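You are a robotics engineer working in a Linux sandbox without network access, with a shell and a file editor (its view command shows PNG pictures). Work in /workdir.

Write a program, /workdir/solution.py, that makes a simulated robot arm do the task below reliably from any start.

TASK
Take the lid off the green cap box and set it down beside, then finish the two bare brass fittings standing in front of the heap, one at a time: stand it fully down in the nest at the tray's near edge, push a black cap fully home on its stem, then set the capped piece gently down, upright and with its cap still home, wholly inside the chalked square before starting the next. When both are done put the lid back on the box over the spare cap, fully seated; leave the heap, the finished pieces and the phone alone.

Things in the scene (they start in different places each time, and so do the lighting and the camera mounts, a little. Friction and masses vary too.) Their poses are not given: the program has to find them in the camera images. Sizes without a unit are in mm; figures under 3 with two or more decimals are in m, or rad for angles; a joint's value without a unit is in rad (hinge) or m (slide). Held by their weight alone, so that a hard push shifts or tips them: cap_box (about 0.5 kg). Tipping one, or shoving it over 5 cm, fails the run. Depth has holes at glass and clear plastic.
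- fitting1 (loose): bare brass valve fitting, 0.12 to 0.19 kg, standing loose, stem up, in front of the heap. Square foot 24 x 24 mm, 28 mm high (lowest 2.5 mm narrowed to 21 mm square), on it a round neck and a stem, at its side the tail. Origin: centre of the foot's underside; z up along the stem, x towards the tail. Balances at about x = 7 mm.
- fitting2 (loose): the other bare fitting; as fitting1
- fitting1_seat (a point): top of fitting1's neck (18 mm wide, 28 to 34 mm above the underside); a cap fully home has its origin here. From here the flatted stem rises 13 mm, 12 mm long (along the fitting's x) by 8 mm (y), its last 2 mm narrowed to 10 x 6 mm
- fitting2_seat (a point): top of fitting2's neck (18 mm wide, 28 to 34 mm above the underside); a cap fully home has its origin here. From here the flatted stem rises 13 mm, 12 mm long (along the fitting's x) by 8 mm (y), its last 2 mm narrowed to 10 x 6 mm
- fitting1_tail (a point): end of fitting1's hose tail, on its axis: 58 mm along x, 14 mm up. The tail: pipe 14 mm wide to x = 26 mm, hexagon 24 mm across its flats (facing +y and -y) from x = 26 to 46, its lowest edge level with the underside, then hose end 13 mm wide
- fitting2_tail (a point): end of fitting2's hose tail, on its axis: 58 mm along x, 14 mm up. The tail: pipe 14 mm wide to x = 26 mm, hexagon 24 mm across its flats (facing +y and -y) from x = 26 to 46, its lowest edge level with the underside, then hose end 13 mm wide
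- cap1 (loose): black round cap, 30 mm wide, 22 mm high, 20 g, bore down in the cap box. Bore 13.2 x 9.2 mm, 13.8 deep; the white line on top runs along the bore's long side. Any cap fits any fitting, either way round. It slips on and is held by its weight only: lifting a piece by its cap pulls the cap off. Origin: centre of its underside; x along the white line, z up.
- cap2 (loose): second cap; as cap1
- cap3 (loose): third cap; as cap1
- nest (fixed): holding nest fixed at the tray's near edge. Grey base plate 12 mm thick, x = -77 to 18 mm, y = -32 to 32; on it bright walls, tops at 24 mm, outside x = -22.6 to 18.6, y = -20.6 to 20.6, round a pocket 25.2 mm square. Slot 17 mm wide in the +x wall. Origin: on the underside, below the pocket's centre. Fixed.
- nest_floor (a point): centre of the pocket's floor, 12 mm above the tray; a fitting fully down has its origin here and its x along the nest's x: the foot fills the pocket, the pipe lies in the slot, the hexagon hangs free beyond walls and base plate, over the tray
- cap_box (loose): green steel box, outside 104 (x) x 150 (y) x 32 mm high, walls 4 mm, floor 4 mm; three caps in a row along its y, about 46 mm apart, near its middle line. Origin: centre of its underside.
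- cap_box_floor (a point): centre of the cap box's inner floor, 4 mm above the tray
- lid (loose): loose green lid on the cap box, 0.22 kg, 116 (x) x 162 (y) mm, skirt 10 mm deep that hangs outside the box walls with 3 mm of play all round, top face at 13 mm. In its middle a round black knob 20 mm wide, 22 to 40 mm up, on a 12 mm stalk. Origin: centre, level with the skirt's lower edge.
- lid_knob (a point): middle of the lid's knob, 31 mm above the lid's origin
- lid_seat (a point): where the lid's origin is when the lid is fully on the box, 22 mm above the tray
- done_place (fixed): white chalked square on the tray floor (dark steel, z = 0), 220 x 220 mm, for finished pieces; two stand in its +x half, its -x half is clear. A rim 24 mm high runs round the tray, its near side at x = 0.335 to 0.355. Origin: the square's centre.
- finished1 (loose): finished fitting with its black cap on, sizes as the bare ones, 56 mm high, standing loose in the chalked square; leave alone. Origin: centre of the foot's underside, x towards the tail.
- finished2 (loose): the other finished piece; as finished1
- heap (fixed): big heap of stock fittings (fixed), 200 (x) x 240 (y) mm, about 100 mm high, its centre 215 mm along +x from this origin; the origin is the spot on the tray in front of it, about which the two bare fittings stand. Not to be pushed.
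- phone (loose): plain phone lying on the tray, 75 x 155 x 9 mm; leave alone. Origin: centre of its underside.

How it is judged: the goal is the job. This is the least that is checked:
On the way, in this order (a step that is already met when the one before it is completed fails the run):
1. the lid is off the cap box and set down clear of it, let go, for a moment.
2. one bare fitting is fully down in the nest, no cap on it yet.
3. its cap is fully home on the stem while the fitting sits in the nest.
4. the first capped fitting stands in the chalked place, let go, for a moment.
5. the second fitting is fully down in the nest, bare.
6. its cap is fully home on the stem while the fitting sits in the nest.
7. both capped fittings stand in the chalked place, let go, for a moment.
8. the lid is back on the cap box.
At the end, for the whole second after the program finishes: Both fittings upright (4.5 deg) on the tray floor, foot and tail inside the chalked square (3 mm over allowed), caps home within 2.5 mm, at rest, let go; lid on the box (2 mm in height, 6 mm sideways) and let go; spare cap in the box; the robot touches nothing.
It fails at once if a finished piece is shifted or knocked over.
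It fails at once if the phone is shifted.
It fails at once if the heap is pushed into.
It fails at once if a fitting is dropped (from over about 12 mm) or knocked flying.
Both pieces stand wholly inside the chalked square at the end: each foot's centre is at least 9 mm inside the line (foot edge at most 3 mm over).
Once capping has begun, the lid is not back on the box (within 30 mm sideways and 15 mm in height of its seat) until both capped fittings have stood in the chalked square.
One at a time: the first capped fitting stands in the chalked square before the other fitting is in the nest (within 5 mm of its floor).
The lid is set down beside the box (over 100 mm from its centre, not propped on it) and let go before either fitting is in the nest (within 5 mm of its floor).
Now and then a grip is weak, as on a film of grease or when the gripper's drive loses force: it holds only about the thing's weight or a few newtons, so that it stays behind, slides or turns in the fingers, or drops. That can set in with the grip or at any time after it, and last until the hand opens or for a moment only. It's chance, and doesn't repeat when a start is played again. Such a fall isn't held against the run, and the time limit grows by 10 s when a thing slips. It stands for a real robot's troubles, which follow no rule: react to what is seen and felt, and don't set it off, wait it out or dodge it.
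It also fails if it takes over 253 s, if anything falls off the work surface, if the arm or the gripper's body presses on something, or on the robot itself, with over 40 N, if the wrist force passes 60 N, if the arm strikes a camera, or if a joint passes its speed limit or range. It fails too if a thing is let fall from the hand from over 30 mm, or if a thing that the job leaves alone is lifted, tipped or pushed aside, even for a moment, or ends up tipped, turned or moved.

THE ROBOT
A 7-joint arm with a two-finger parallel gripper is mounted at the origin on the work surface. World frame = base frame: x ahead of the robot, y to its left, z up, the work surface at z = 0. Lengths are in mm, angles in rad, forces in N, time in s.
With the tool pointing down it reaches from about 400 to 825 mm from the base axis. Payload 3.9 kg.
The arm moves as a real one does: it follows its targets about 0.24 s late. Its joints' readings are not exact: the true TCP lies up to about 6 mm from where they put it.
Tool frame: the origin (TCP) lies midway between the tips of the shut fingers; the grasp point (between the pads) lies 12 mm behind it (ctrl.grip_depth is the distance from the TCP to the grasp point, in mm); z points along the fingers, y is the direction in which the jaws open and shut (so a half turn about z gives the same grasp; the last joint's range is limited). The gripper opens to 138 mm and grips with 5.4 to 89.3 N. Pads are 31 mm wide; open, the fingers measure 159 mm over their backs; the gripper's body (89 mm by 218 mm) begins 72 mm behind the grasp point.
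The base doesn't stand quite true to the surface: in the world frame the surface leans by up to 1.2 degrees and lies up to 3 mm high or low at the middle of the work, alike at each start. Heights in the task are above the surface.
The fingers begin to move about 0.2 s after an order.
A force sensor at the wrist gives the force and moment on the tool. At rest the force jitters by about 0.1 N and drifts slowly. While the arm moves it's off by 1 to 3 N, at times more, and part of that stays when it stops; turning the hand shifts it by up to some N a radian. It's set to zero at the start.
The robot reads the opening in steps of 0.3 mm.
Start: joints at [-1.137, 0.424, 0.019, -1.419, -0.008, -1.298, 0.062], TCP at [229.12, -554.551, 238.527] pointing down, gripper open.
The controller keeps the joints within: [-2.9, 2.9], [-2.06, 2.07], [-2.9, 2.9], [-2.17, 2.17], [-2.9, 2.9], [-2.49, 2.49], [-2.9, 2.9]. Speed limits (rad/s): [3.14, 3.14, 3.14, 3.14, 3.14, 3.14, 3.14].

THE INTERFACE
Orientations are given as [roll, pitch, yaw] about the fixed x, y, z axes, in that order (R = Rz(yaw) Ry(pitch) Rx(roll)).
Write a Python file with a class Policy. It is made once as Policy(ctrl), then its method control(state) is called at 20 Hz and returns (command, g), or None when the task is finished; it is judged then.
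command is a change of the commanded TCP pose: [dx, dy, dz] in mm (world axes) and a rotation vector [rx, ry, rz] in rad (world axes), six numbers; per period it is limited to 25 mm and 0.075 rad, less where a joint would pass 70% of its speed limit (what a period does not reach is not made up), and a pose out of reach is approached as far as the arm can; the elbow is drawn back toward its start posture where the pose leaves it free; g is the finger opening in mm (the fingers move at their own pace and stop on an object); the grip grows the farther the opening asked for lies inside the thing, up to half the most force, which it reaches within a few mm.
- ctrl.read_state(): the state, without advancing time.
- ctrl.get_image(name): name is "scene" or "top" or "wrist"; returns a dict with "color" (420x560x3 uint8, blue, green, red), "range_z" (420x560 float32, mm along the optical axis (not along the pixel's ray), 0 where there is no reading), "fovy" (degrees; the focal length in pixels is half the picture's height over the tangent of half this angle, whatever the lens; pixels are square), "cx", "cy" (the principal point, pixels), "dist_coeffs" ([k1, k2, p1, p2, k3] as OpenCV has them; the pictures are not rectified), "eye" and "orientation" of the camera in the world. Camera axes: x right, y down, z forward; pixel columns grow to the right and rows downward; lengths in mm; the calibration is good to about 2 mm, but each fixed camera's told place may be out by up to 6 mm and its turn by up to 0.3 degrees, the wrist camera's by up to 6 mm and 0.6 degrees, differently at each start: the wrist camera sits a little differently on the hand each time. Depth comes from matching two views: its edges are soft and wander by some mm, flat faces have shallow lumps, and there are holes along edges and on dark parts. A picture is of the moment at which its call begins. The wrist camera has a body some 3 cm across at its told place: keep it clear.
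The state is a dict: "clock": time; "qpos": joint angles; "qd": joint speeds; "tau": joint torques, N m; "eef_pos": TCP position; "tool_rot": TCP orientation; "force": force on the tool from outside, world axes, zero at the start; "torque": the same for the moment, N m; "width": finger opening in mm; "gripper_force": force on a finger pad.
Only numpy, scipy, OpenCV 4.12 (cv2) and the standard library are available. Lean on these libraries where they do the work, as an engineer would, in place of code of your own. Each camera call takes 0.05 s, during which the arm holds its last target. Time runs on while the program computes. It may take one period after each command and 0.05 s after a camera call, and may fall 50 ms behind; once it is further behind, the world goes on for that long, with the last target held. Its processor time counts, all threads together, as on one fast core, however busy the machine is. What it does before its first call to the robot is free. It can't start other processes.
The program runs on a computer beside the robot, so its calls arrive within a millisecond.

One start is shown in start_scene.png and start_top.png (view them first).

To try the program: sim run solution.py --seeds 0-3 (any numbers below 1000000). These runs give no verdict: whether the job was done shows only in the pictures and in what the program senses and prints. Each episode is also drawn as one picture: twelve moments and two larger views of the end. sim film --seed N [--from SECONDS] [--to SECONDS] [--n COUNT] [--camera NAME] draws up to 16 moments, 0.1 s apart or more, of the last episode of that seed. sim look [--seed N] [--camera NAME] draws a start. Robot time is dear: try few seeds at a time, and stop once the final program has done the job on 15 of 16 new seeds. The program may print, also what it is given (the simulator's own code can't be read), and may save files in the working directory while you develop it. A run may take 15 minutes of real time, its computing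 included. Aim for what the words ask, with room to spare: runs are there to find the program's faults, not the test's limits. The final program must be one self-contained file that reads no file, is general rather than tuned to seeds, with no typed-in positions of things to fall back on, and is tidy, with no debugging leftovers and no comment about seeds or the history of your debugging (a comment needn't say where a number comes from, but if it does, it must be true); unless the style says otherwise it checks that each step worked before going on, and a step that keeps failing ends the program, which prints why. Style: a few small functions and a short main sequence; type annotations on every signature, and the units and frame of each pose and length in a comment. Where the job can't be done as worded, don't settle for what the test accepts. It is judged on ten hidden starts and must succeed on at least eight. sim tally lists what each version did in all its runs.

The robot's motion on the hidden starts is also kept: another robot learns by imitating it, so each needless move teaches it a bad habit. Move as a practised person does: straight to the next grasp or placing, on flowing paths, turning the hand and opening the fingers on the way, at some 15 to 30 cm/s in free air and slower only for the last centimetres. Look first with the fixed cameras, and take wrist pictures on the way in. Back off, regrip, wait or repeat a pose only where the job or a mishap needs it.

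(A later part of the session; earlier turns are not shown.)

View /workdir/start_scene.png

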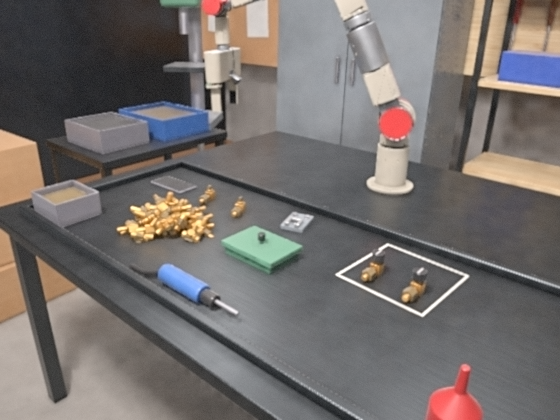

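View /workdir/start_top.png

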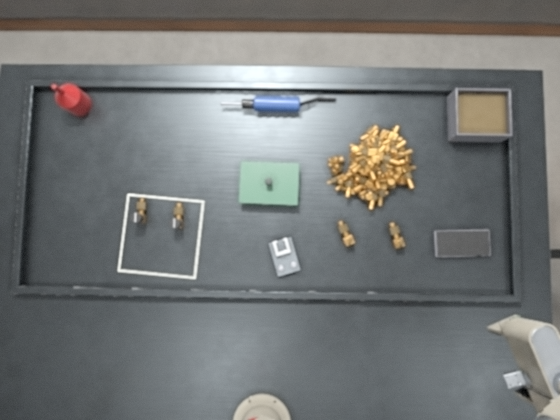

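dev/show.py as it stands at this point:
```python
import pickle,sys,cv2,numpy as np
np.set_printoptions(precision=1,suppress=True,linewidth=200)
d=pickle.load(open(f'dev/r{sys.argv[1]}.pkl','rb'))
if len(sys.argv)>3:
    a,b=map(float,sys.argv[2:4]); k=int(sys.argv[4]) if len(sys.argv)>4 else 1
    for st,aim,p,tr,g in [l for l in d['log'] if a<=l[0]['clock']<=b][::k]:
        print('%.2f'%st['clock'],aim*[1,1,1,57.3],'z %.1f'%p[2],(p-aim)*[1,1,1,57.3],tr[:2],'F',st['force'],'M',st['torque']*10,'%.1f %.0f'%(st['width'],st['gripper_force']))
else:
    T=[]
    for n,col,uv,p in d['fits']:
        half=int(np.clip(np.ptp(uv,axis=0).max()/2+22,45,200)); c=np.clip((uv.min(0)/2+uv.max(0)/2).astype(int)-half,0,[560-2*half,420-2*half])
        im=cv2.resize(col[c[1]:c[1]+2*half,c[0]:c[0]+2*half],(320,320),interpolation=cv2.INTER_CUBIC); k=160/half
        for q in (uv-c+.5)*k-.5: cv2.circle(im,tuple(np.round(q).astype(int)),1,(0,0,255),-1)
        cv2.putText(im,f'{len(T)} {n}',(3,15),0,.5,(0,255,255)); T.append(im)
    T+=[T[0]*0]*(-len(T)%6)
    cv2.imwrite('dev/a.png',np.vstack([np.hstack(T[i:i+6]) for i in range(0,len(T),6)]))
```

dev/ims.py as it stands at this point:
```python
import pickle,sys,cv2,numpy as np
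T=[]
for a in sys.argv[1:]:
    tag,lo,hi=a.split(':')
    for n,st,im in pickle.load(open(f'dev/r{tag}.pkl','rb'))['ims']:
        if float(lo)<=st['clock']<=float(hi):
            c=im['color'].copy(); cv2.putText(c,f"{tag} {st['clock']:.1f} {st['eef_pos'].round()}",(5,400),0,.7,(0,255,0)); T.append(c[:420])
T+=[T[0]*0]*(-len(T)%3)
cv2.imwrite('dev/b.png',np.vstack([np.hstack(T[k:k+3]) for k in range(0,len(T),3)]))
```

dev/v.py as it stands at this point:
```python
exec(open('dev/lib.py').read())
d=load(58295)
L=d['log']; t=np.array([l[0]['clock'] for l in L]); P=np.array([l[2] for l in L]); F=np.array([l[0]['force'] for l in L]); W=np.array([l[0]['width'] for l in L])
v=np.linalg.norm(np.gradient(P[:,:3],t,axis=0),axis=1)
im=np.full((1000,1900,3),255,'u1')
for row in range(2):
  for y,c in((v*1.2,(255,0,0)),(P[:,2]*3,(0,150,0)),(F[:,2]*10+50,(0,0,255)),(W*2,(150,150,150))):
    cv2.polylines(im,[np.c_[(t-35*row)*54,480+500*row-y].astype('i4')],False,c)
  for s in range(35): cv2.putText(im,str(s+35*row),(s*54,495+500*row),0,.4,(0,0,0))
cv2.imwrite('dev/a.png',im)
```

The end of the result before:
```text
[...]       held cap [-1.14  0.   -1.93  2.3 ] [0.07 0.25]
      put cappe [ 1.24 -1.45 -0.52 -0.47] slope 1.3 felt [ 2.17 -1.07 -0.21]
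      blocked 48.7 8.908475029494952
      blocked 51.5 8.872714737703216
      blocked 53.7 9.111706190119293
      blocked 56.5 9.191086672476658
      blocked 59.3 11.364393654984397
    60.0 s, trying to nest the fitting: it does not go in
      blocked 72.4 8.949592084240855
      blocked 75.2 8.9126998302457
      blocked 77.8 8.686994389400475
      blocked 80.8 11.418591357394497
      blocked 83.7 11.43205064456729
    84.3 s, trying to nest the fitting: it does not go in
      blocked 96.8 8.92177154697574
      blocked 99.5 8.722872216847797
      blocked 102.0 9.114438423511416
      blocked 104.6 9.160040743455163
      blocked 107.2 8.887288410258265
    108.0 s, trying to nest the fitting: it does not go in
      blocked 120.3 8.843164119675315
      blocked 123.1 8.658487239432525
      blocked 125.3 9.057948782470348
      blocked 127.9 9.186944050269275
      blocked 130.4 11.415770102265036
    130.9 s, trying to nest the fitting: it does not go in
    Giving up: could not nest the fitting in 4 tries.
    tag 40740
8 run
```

```bash
cd /workdir; python3 dev/show.py 40740 15.5 24 3; python3 dev/show.py 40740; python3 dev/ims.py 40740:11:12 40740:18:19 40740:23.5:25 44934:11:12 44934:20:21 71771:45:46
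```

View /workdir/dev/a.png

```text
15.51 [452.7  20.6  59.4 -20.3] z 58.9 [ 7.1 65.3 -0.4  3.7] [0. 0.] F [-0.4 -0.5 -2.8] M [0.5 0.2 0.1] 23.7 45
15.66 [451.8   4.4  59.6 -21.3] z 60.0 [ 5.6 42.7  0.4  2.4] [0. 0.] F [ 1.4  0.2 -0.7] M [-0.2  0.2  0.1] 23.7 45
15.86 [451.5   3.   55.1 -21.4] z 60.6 [2.7 9.9 5.4 0.4] [0. 0.] F [ 0.  -1.5 -1. ] M [-0.6  0.2  0. ] 23.7 45
16.01 [451.5   3.   47.1 -21.4] z 59.3 [ 1.5  2.6 12.2  0. ] [0. 0.] F [ 0.3 -0.4 -1.6] M [0.  0.4 0. ] 23.7 45
16.16 [451.5   3.   44.7 -21.4] z 55.6 [ 1.9  1.  10.9  0. ] [0. 0.] F [ 0.9 -0.2 -1.4] M [ 0.3 -0.1 -0. ] 23.7 45
16.31 [451.5   3.   44.7 -21.4] z 49.4 [ 0.7  0.1  4.7 -0. ] [0. 0.] F [ 0.6 -0.2 -1.6] M [0.3 0.1 0.1] 23.7 45
16.46 [451.5   3.   42.7 -21.4] z 46.4 [ 0.3 -0.3  3.7 -0. ] [0. 0.] F [-0.1  0.2 -1.9] M [0.4 0.1 0.1] 23.7 45
16.61 [451.5   3.   39.7 -21.4] z 44.7 [ 0.2 -0.6  5.  -0.1] [0. 0.] F [ 0.2 -0.  -1.6] M [ 0.4  0.1 -0. ] 23.7 45
16.76 [451.5   3.   36.7 -21.4] z 42.2 [-0.  -1.1  5.4 -0.1] [0. 0.] F [-0.1  0.1 -1.7] M [ 0.5  0.1 -0.1] 23.7 45
16.91 [451.5   3.   33.7 -21.4] z 39.3 [-0.  -0.8  5.5 -0.1] [0. 0.] F [ 0.3  0.5 -1.5] M [ 0.5 -0.   0. ] 23.7 45
17.06 [451.5   3.   37.6 -21.4] z 38.4 [ 0.1 -0.7  0.8  0. ] [0. 0.] F [-0.1  0.4 16.6] M [2.3 2.7 0.6] 23.7 45
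17.21 [451.5   3.   39.1 -21.4] z 38.3 [ 0.1 -0.6 -0.8  0.1] [0. 0.] F [-0.5  0.4 17. ] M [2.  3.7 0.5] 23.7 45
17.36 [451.5   3.   40.6 -21.4] z 38.3 [ 0.1 -0.6 -2.3  0.1] [0. 0.] F [ 0.2  0.4 16.4] M [1.9 2.  0.5] 23.7 45
17.51 [451.5   3.   42.1 -21.4] z 38.4 [ 0.1 -0.6 -3.8  0.1] [0. 0.] F [ 0.6  0.3 15.9] M [1.9 0.9 0.6] 23.7 45
17.66 [451.5   3.   43.6 -21.4] z 38.5 [ 0.1 -0.6 -5.1  0. ] [0. 0.] F [ 0.7 -0.  10.7] M [1.1 0.6 0.5] 23.7 45
17.81 [451.5   3.   39.2 -21.4] z 38.7 [-0.3 -0.4 -0.4 -0. ] [0. 0.] F [2.  0.4 5.9] M [ 1.6 -2.7  0.1] 23.7 45
17.96 [451.5   3.   41.9 -21.4] z 38.7 [-0.3 -0.5 -3.2 -0. ] [0. 0.] F [1.5 0.6 6.3] M [ 1.9 -1.7  0.2] 23.7 45
18.11 [451.5   3.   45.6 -21.4] z 38.7 [-0.2 -0.5 -6.9 -0. ] [0. 0.] F [1.2 0.4 6.6] M [ 2.  -1.   0.1] 23.7 45
18.26 [451.5   3.   47.6 -21.4] z 39.0 [-0.9 -0.6 -8.6 -0. ] [0. 0.] F [ 3.2 -0.8 -2.6] M [-1.4 -6.6  0.3] 23.7 45
18.41 [451.5   3.   47.7 -21.4] z 41.8 [-3.6 -0.2 -5.9 -0.1] [0. 0.] F [ 0.8 -0.3 -1.3] M [ 0.6 -0.7 -0.1] 23.7 45
18.61 [452.2   2.7  46.2 -21.4] z 45.4 [-3.   1.3 -0.8  0. ] [0. 0.] F [ 0.3  0.3 -0.9] M [ 0.7 -0.4  0. ] 23.7 45
18.76 [452.9   2.5  44.7 -21.4] z 46.4 [-2.4  1.7  1.6  0.1] [0. 0.] F [ 0.4  0.3 -1.5] M [ 0.4 -0.2  0. ] 23.7 45
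18.91 [452.9   2.5  44.7 -21.4] z 46.8 [-0.9  1.7  2.1  0.1] [0. 0.] F [ 0.5  0.3 -1.5] M [0.5 0.1 0.2] 23.7 45
19.06 [452.9   2.5  44.7 -21.4] z 47.0 [0.3 1.3 2.3 0.1] [0. 0.] F [ 0.1  0.1 -1.7] M [0.5 0.1 0. ] 23.7 45
19.21 [452.9   2.5  44.7 -21.4] z 46.5 [0.5 0.8 1.8 0.1] [0. 0.] F [ 0.5  0.3 -1.7] M [0.4 0.1 0. ] 23.7 45
19.36 [452.9   2.5  43.7 -21.4] z 45.5 [0.2 0.3 1.8 0. ] [0. 0.] F [ 0.2 -0.  -1.8] M [ 0.3  0.1 -0. ] 23.7 45
19.51 [452.9   2.5  40.7 -21.4] z 44.8 [0.2 0.  4.1 0. ] [0. 0.] F [ 0.   0.  -1.7] M [0.4 0.1 0. ] 23.7 45
19.66 [452.9   2.5  37.7 -21.4] z 43.2 [ 1.  -0.4  5.5  0. ] [0. 0.] F [ 0.4 -0.2 -1.6] M [0.5 0.1 0. ] 23.7 45
19.81 [452.9   2.5  34.7 -21.4] z 41.1 [ 2.3 -0.9  6.4  0. ] [0. 0.] F [ 0.5 -0.2 -0.3] M [1.1 0.8 0. ] 23.7 45
19.96 [452.9   2.5  32.1 -21.4] z 38.8 [ 1.7 -1.1  6.7 -0. ] [0. 0.] F [-1.5 -0.1  3.1] M [ 0.7  2.8 -0. ] 23.7 45
20.11 [452.5   2.5  37.3 -21.4] z 38.1 [ 2.2 -1.1  0.8  0.1] [0. 0.] F [-5.   0.9 23. ] M [ 0.9 10.  -0.2] 23.7 45
20.26 [452.1   2.6  38.8 -21.4] z 38.1 [ 2.6 -1.2 -0.7  0.1] [0. 0.] F [-4.7  0.9 21.9] M [ 1.   9.6 -0.1] 23.7 45
20.41 [451.7   2.7  40.3 -21.4] z 38.1 [ 3.  -1.3 -2.2  0.1] [0. 0.] F [-3.3  0.5 20. ] M [ 0.8  6.5 -0. ] 23.7 45
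20.56 [451.6   2.7  41.8 -21.4] z 38.4 [ 3.  -1.3 -3.4  0. ] [0. 0.] F [-0.5  0.4 10.3] M [1.  0.4 0. ] 23.7 45
20.71 [451.6   2.7  38.7 -21.4] z 38.7 [ 3.  -1.3 -0.  -0. ] [0. 0.] F [-0.1  0.6  4.1] M [ 1.6 -0.2  0.2] 23.7 45
20.86 [451.6   2.7  39.9 -21.4] z 38.8 [ 2.9 -1.2 -1.1 -0.1] [0. 0.] F [ 0.1 -0.4  1.8] M [-0.2 -0.5 -0.1] 23.7 45
21.01 [451.6   2.7  43.2 -21.4] z 38.6 [ 1.2 -0.7 -4.6 -0.1] [0. 0.] F [ 0.4  0.6 -1.9] M [ 2.1 -0.9  0.1] 23.7 45
21.16 [451.6   2.7  46.5 -21.4] z 40.2 [-0.4 -0.2 -6.3 -0.1] [0. 0.] F [ 0.4 -0.2 -1.4] M [0.5 0.3 0.1] 23.7 45
21.31 [451.4   2.8  46.3 -21.4] z 43.0 [-1.5  0.4 -3.3 -0. ] [0. 0.] F [ 0.7 -0.3 -1.8] M [ 0.6  0.2 -0. ] 23.7 45
21.51 [450.1   3.5  40.8 -21.4] z 45.3 [-1.2 -0.1  4.5  0.1] [0. 0.] F [ 0.2 -0.4 -1.7] M [0.3 0.1 0.1] 23.7 45
21.66 [450.1   3.5  37.8 -21.4] z 45.2 [-0.6  0.1  7.4  0.1] [0. 0.] F [-0.2  0.1 -2.1] M [0.5 0.4 0. ] 23.7 45
21.81 [450.1   3.5  34.8 -21.4] z 44.0 [3.2 0.2 9.2 0.1] [0. 0.] F [-0.2 -0.2 -1.7] M [ 0.4  0.  -0. ] 23.7 45
21.96 [450.1   3.5  31.9 -21.4] z 39.8 [3.3 0.1 7.9 0.1] [0. 0.] F [-0.5  0.2 -1.5] M [ 0.5  0.1 -0. ] 23.7 45
22.11 [450.1   3.5  35.1 -21.4] z 35.9 [ 2.4 -0.3  0.8  0.1] [0. 0.] F [ 1.1 -1.9 -4.1] M [-2.3 -5.3  0.3] 23.7 45
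22.26 [450.3   3.4  32.1 -21.4] z 35.3 [ 2.3 -0.1  3.2  0.1] [0. 0.] F [ 2.6 -2.  -2.2] M [-3.8 -4.4  0.5] 23.7 45
22.41 [450.5   3.3  30.4 -21.4] z 34.5 [ 2.  -0.1  4.1  0. ] [0. 0.] F [ 4.5 -1.2 -0.8] M [-2.4 -8.4  0.5] 23.7 45
22.56 [450.9   3.2  28.9 -21.4] z 32.6 [ 1.3 -0.7  3.7 -0. ] [0. 0.] F [ 5.5 -1.7 -0.9] M [ -3.1 -10.9   0.7] 23.7 45
22.71 [451.3   3.1  27.4 -21.4] z 30.9 [ 0.9 -0.8  3.5 -0.1] [0. 0.] F [ 5.1 -0.6 -0.6] M [ -0.4 -10.7   0.8] 23.7 45
22.86 [451.7   3.1  29.5 -21.4] z 29.4 [ 0.6 -0.8 -0.1 -0.1] [0. 0.] F [4.5 0.1 4.4] M [ 0.6 -7.8  0.6] 23.7 45
23.01 [451.7   3.1  30.4 -21.4] z 29.4 [ 0.6 -0.8 -1.  -0.1] [0. 0.] F [ 2.7  0.6 14. ] M [ 1.7 -4.9  0.5] 23.7 45
23.16 [451.7   3.1  30.6 -21.4] z 28.2 [-6.4 -1.1 -2.5 -0.3] [0. 0.] F [-3.9  0.1  0.6] M [0.4 4.  0. ] 39.3 0
23.31 [451.7   3.1  36.7 -21.4] z 28.3 [-3.8 -0.6 -8.4 -0.2] [0. 0.] F [-0.1  0.5  0.7] M [0.7 0.3 0.1] 45.6 0
23.46 [451.7   3.1  54.  -21.4] z 28.5 [ -4.3  -0.5 -25.5  -0.2] [0. 0.] F [ 1.7  0.5 -2.8] M [ 0.3 -1.2  0. ] 45.9 0
23.61 [451.7   3.1  71.3 -21.4] z 38.8 [ -4.8   0.5 -32.5  -0. ] [0. 0.] F [-0.5  0.4 -1.2] M [0.2 0.2 0. ] 45.9 0
23.81 [454.8   3.7  77.3 -22.6] z 61.3 [ -3.1   0.6 -16.1   1.3] [0. 0.] F [ 0.3  0.5 -0.1] M [ 0.3 -0.2  0. ] 45.9 0
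23.96 [471.5   6.7  77.1 -29.2] z 71.4 [-19.2  -2.9  -5.7   7.4] [0. 0.] F [ 0.2 -0.2 -0.2] M [0.3 0.3 0. ] 49.5 0
```

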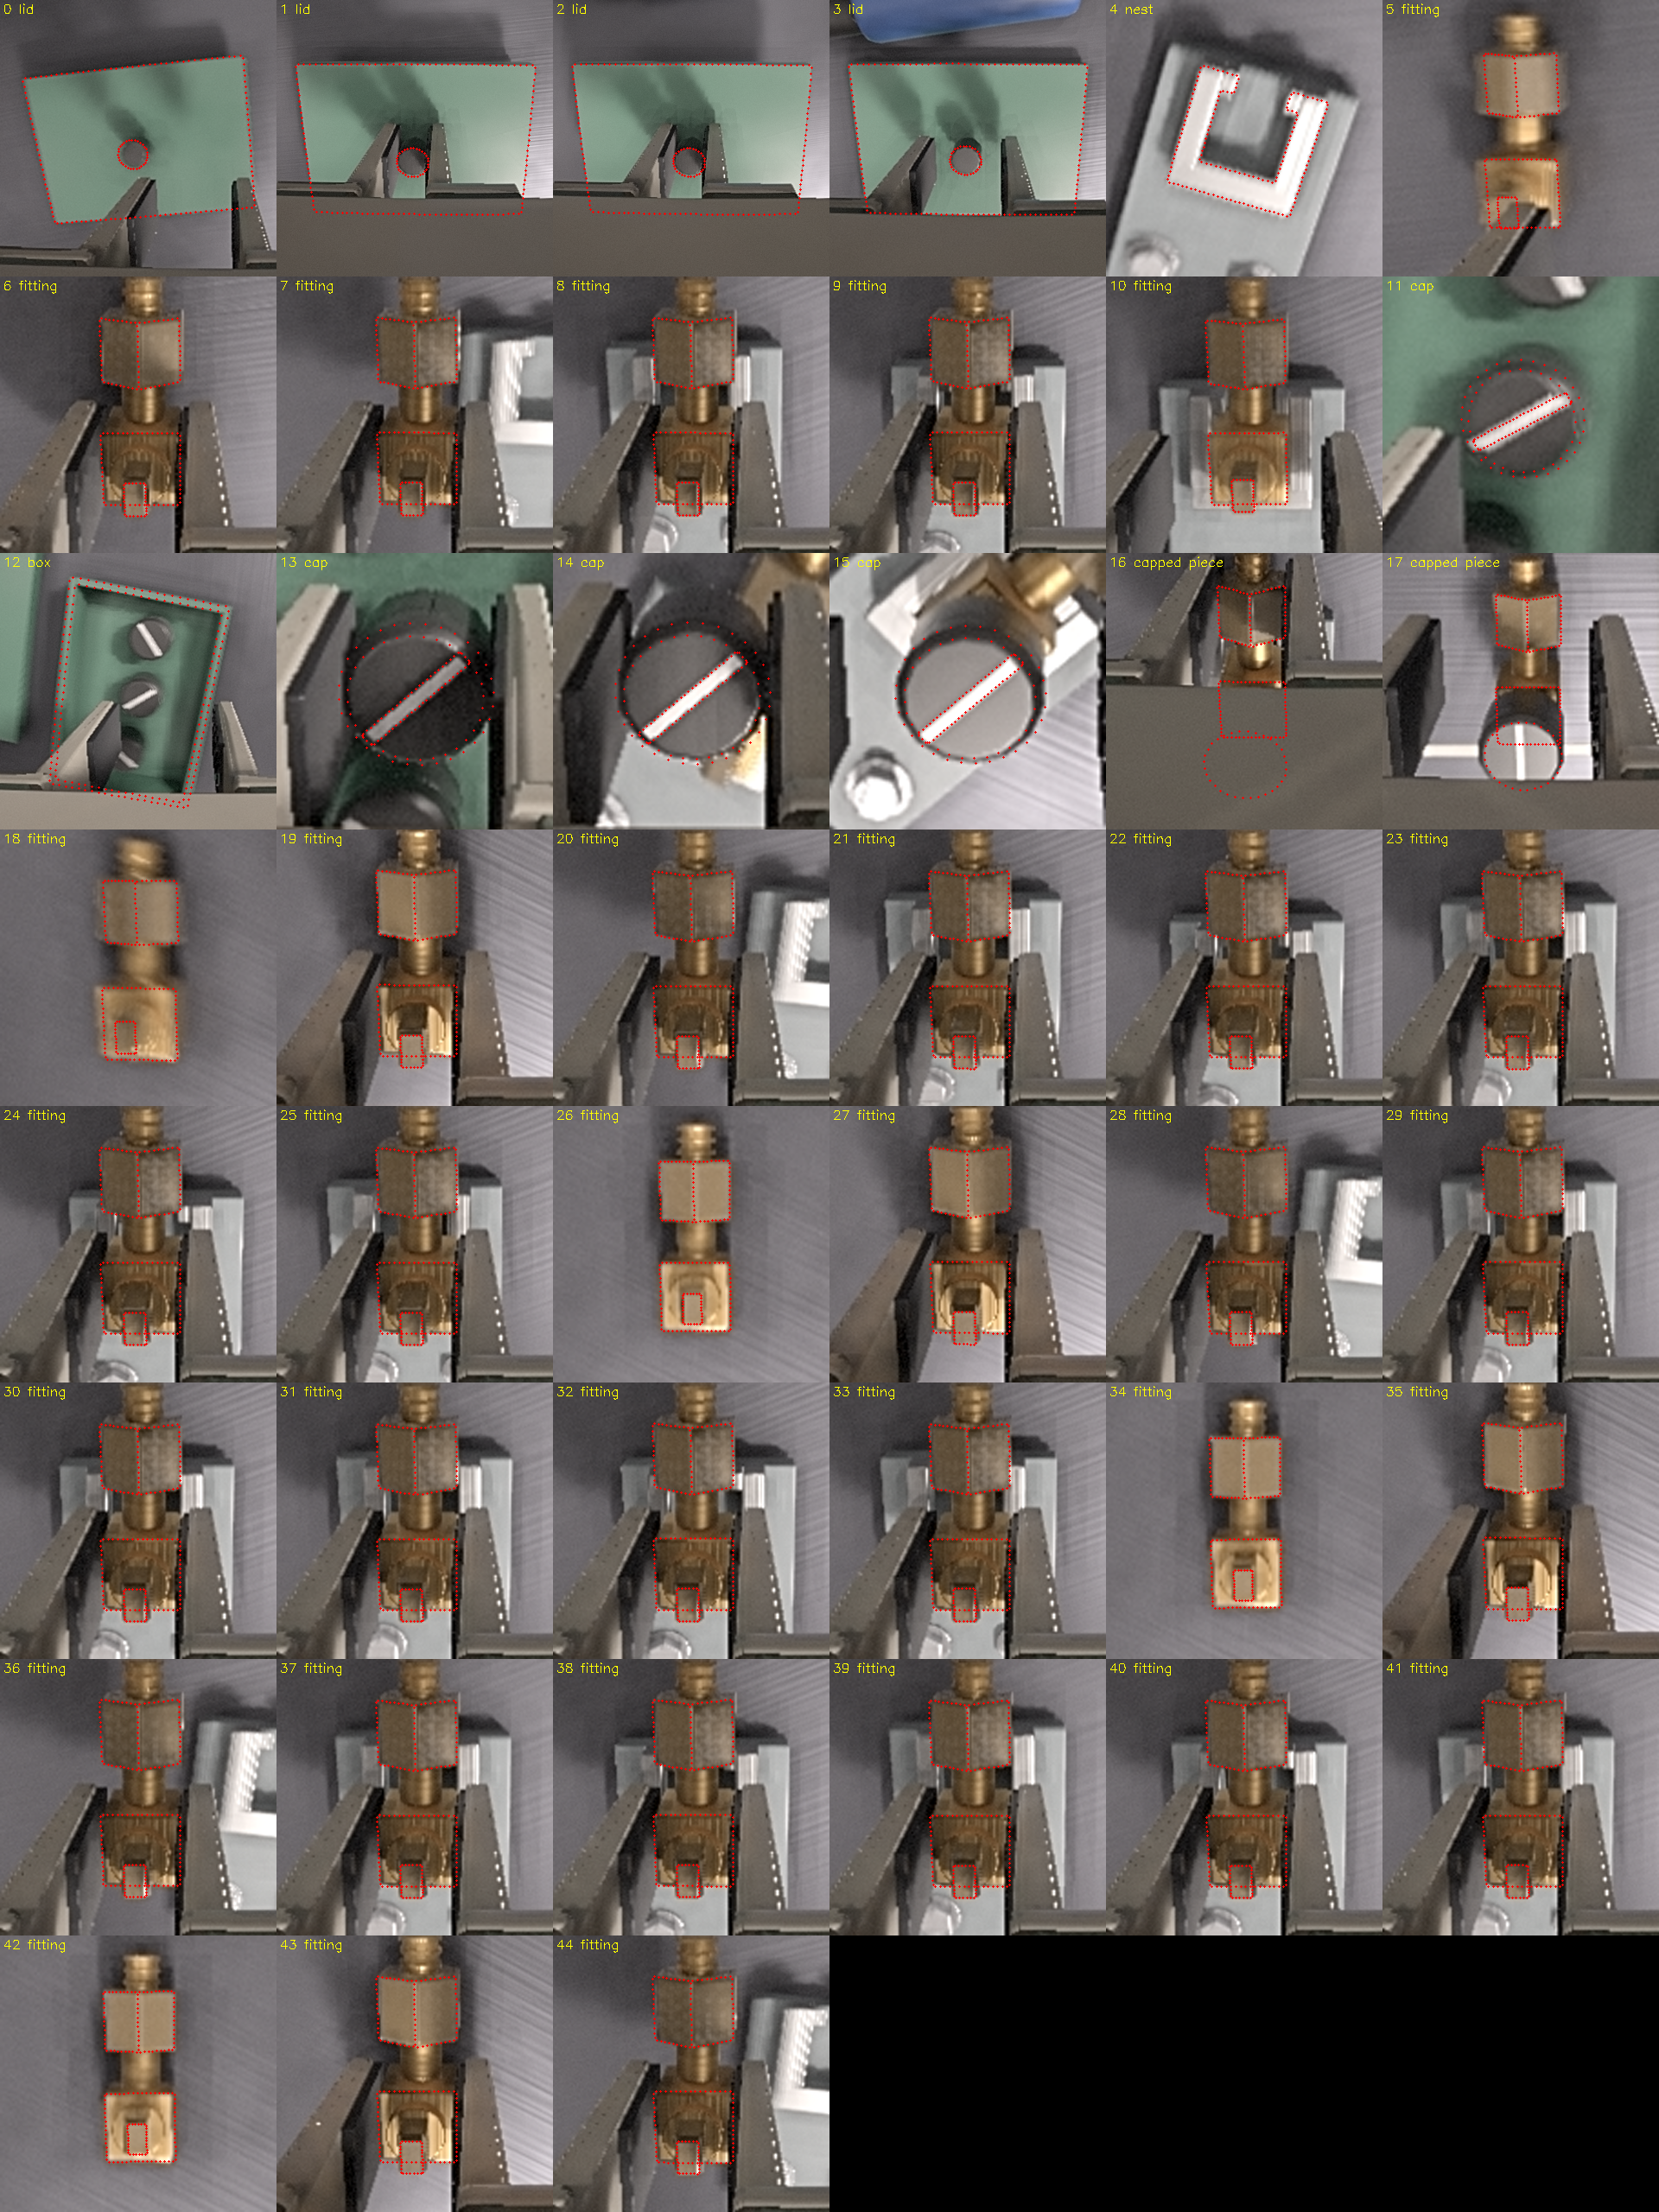

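```bash
cd /workdir; cat > dev/v.py <<'E'
exec(open('dev/lib.py').read())
N2=np.vstack([NEST.edges,both_sides(path((18,21,12),(18,32,12),(-30,32,12)))])
for tag in (40740,44934,71771,35557,70673,64388,44224):
    d=load(tag); V=views(d); nest=[f[3] for f in d['fits'] if f[0]=='nest'][0]; print(tag,nest)
    for st,v,h,p,im in V:
        if distance(p,nest)<12 and p[2]<75 and abs(p[3]-nest[3])<.1:
            v.level(p); g=nest.copy()
            try:
                for sp in (2.5,1):
                    at=place(g,N2[:,:3]); hid=v.heights(at)>at[:,2]+7
                    g=fit_edges(v,N2[~hid],g,np.array([sp,sp,0,0]))
                f=refine(v,FITTING,shifted(p,-3,0,-15) if st['width']<30 else shifted(nest,z=12),(3,1.5,0,0.02))
                print('   %.1f'%st['clock'],'held' if st['width']<30 else 'free',(~hid).sum(),'nest',shifted(inverse(nest),*g)[:2],'floor %.1f'%(v.floor-nest[2]),'fit-nest',shifted(inverse(g),*f)*[1,1,1,57.3],'hand',shifted(inverse(nest),*p)[:3])
            except Mishap as e: print(e)
    L=d['log']; last=-9
    for i,(st,aim,p,_,g) in enumerate(L):
        if distance(p,nest)<8 and 23<st['width']<25 and st['force'][2]>8 and st['clock']>last+1.5 and p[2]-nest[2]>32:
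            last=st['clock']; a=L[i-8][0]; b=L[i+1][0]; F=b['force']-a['force']; M=(b['torque']-a['torque'])*1000
            r=np.array([-(M[1]+200*F[0]),M[0]-200*F[1],0])/F[2]
            print('      block %.1f'%last,shifted(inverse(nest),*L[i+1][2])[:3],'F',F@turn(nest[3]),'cop',(r@turn(nest[3]))[:2])
E
python3 dev/v.py
```

```text
40740 [449.27   3.88   2.6   -0.37]
   18.5 held 110 nest [1.73 0.32] floor 0.1 fit-nest [-9.17 -2.79 25.22 -0.79] hand [-5.06 -2.5  40.75]
   21.3 held 98 nest [1.09 0.01] floor 0.1 fit-nest [-2.67 -0.45 25.18  0.56] hand [ 0.83 -0.35 40.42]
   23.7 free 157 nest [ 1.48 -0.  ] floor 0.1 fit-nest [-0.6   0.07 11.63  1.13] hand [-0.99  0.29 41.81]
   49.5 held 108 nest [ 1.02 -0.  ] floor 0.0 fit-nest [-9.41 -1.92 24.76  0.71] hand [-5.36 -1.92 40.31]
   52.2 held 94 nest [ 1.05 -0.  ] floor 0.0 fit-nest [-1.64  0.12 25.16 -0.42] hand [ 2.35  0.38 40.43]
   54.2 held 105 nest [ 0.74 -0.3 ] floor 0.0 fit-nest [-8.32 -0.92 24.87 -0.34] hand [-4.57 -1.22 40.25]
   57.0 held 92 nest [ 1.04 -0.01] floor 0.1 fit-nest [-1.88  2.13 25.65 -0.49] hand [ 2.21  2.38 40.67]
   60.0 held 97 nest [1.11 0.29] floor 0.0 fit-nest [-5.97 -4.29 24.84 -0.34] hand [-1.83 -3.99 40.41]
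   73.3 held 108 nest [2.39 0.21] floor 0.0 fit-nest [-7.71 -1.17 25.33  0.13] hand [-2.86 -0.93 40.96]
   75.8 held 104 nest [ 1. -0.] floor 0.0 fit-nest [-4.97 -1.35 25.45 -0.19] hand [-1.45 -1.15 41.16]
   78.4 held 108 nest [1.92 0.  ] floor 0.0 fit-nest [-7.68 -0.43 25.75  0.04] hand [-3.32 -0.43 41.57]
   81.3 held 100 nest [1.33 0.  ] floor 0.1 fit-nest [-5.15  1.89 25.96 -0.43] hand [-1.34  2.11 41.45]
   84.3 held 101 nest [ 1.35 -0.  ] floor -0.0 fit-nest [-8.   -3.53 24.46  0.34] hand [-4.13 -3.46 40.4 ]
   97.6 held 102 nest [2.26 0.32] floor 0.0 fit-nest [-7.03 -1.04 25.65 -0.93] hand [-2.35 -0.77 41.09]
   100.2 held 106 nest [ 1.29 -0.  ] floor 0.0 fit-nest [-3.72 -0.46 25.85 -0.61] hand [-0.09 -0.29 41.21]
   102.7 held 111 nest [2.26 0.32] floor 0.0 fit-nest [-10.08  -0.24  25.05  -1.13] hand [-5.5   0.09 40.63]
   105.1 held 99 nest [ 0.98 -0.22] floor 0.0 fit-nest [-4.76  1.36 25.2  -0.54] hand [-1.42  1.29 40.65]
   108.0 held 102 nest [ 0.98 -0.33] floor 0.0 fit-nest [-7.05 -1.91 24.49 -0.77] hand [-3.7  -2.23 40.38]
      block 17.0 [ 2.76 -0.61 35.82] F [-0.47  0.24 18.26] cop [-11.93   1.85]
      block 20.0 [ 5.99 -0.35 35.71] F [-4.64 -0.54 21.14] cop [ 3.97 -2.43]
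      block 22.1 [ 3.28  0.59 33.31] F [ 1.92 -1.4  -2.  ] cop [-121.32 -112.7 ]
      block 48.0 [ 3.23 -0.02 35.86] F [-0.83  0.43 19.25] cop [-15.1   -0.13]
      block 50.7 [ 6.76 -0.29 36.25] F [-0.38  0.02  2.9 ] cop [ 65.98 -13.68]
      block 53.0 [ 3.22 -0.02 35.83] F [-2.2   0.71 24.67] cop [-17.78  -3.01]
      block 55.8 [ 6.43  1.41 36.04] F [-1.08 -0.34 20.11] cop [-4.24  2.75]
      block 58.6 [ 3.38 -2.62 38.31] F [-1.57  0.17 20.5 ] cop [-2.94 -5.54]
      block 71.7 [ 2.57 -0.04 36.12] F [-0.27  0.23 20.67] cop [-19.89   1.67]
      block 74.5 [ 6.18  0.73 35.89] F [-4.12 -0.37 21.39] cop [8.99 0.29]
      block 77.1 [ 4.83  1.25 35.98] F [-0.75  0.8  21.99] cop [ 0.13 10.96]
      block 80.2 [ 4.98  3.12 38.61] F [-2.4   0.08 22.26] cop [-1.37  8.07]
      block 83.0 [ 2.3  -2.54 38.59] F [-0.59  0.28 16.28] cop [ 1.78 -5.85]
      block 96.1 [ 2.42 -0.03 36.02] F [-0.76  0.56 19.83] cop [-15.02  -1.39]
      block 98.8 [ 6.1   0.73 35.84] F [-3.71 -0.53 21.45] cop [4.59 1.29]
      block 101.3 [ 2.27 -0.13 36.04] F [-0.63  0.53 23.17] cop [-12.46  -1.63]
      block 103.9 [ 5.55  2.18 36.21] F [-3.   -1.2  20.51] cop [-0.91  5.44]
      block 106.4 [ 5.64 -1.64 36.67] F [ 0.39 -0.84 -1.86] cop [-20.61 -81.2 ]
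      block 119.6 [ 2.62 -0.   36.02] F [-0.73  0.16 19.31] cop [-11.14   3.55]
      block 122.4 [ 5.97  0.59 35.9 ] F [-2.42 -0.62 15.9 ] cop [2.98 4.15]
      block 124.6 [ 2.39 -0.43 36.1 ] F [-0.08  0.08 21.77] cop [-17.29  -2.79]
      block 127.2 [ 5.23  2.13 36.2 ] F [-2.64 -1.44 22.94] cop [-0.3  10.07]
      block 129.7 [ 4.45 -2.52 38.5 ] F [-0.8   0.33 19.69] cop [ -5.98 -15.48]
44934 [476.55  32.09  -4.16  -0.17]
   20.4 held 100 nest [ 0.94 -0.36] floor -0.2 fit-nest [-4.78 -1.4  25.44 -0.1 ] hand [-0.84 -1.02 40.93]
   23.3 held 103 nest [ 1.02 -0.34] floor -0.2 fit-nest [-1.88  0.52 25.4  -1.28] hand [ 2.13 -0.03 40.77]
   25.4 held 108 nest [ 0.97 -0.33] floor -0.2 fit-nest [-8.63 -0.59 24.77 -1.15] hand [-4.62 -1.26 40.33]
   28.4 held 93 nest [ 1.33 -0.34] floor -0.2 fit-nest [-2.62  1.84 25.44 -1.18] hand [ 1.63  1.31 40.71]
   31.1 held 96 nest [ 1.27 -0.63] floor -0.2 fit-nest [-3.55 -1.3  25.12 -1.34] hand [ 0.8  -2.25 40.47]
   44.3 free 172 nest [ 1.38 -0.64] floor -0.2 fit-nest [-0.78  0.52 11.56 -0.82] hand [-1.63 -0.28 47.33]
      block 19.1 [ 3.05  0.8  35.82] F [-3.28  0.66 18.94] cop [-6.25  7.69]
      block 21.6 [ 6.94  0.6  37.61] F [-4.06  0.21 15.77] cop [10.23  2.32]
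      block 24.1 [ 2.71  0.24 35.66] F [-1.46  1.23 22.91] cop [-18.57  -1.26]
      block 27.1 [ 5.69  1.81 36.  ] F [-2.33  0.27 19.43] cop [-4.11  5.76]
      block 29.8 [ 5.85 -0.83 35.48] F [-2.62  0.66 21.04] cop [ 7.02 -1.22]
      block 42.6 [ 4.63  0.3  34.6 ] F [ 0.19 -0.02 -0.72] cop [35.02 81.22]
71771 [466.86 -10.13  -1.31  -0.09]
   19.2 free 162 nest [0. 0.] floor 0.2 fit-nest [-0.11  0.78 12.09 -0.07] hand [-2.28 -0.69 42.09]
   45.5 held 91 nest [-0.32  0.01] floor 0.1 fit-nest [-2.93  1.57 25.41 -0.75] hand [ 0.16  0.67 40.67]
   47.8 held 93 nest [-0.32  0.31] floor 0.2 fit-nest [ 1.   -1.07 25.57  1.49] hand [ 4.5  -0.27 40.68]
   50.5 free 170 nest [0. 0.] floor 0.2 fit-nest [-0.84  0.64 12.11 -0.14] hand [-2.91  1.03 47.43]
      block 17.6 [ 4.61  0.18 35.66] F [-0.28  0.41  2.99] cop [ 27.17 -19.57]
      block 44.2 [ 3.98  0.92 36.34] F [-2.57 -0.03 17.61] cop [-1.96  8.26]
      block 46.7 [ 6.84  0.   38.45] F [-2.11  0.76 15.81] cop [6.73 2.96]
35557 [482.68   5.44  -3.81  -0.33]
   19.0 free 169 nest [ 0.69 -0.33] floor 0.1 fit-nest [-0.36  0.33 12.07 -0.03] hand [-2.09 -1.42 47.48]
70673 [483.33 -21.78  -7.96  -0.28]
   18.8 free 166 nest [ 0.38 -0.  ] floor -0.3 fit-nest [-0.78  0.53 11.61 -1.38] hand [-4.71 -1.47 43.08]
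   43.6 free 162 nest [ 0.37 -0.  ] floor -0.2 fit-nest [-0.7   0.56 11.67 -0.26] hand [-4.31 -1.26 43.14]
64388 [458.06  48.25  -9.47   0.23]
   18.5 free 165 nest [-0.15 -0.65] floor 0.3 fit-nest [ 0.15  0.65 12.37  0.  ] hand [ 0.28  0.11 44.37]
   43.4 free 166 nest [ 0.   -0.68] floor 0.3 fit-nest [ 0.08  0.61 12.23 -0.82] hand [-1.5   0.82 44.21]
44224 [480.41 -16.14  -0.9    0.23]
   18.3 free 157 nest [0.71 0.87] floor 0.3 fit-nest [-0.16 -0.38 12.57  1.11] hand [-1.61  2.39 47.35]
   50.7 free 153 nest [0.74 0.93] floor 0.3 fit-nest [-0.61 -0.74 12.54  0.68] hand [-1.66 -0.31 47.1 ]
```

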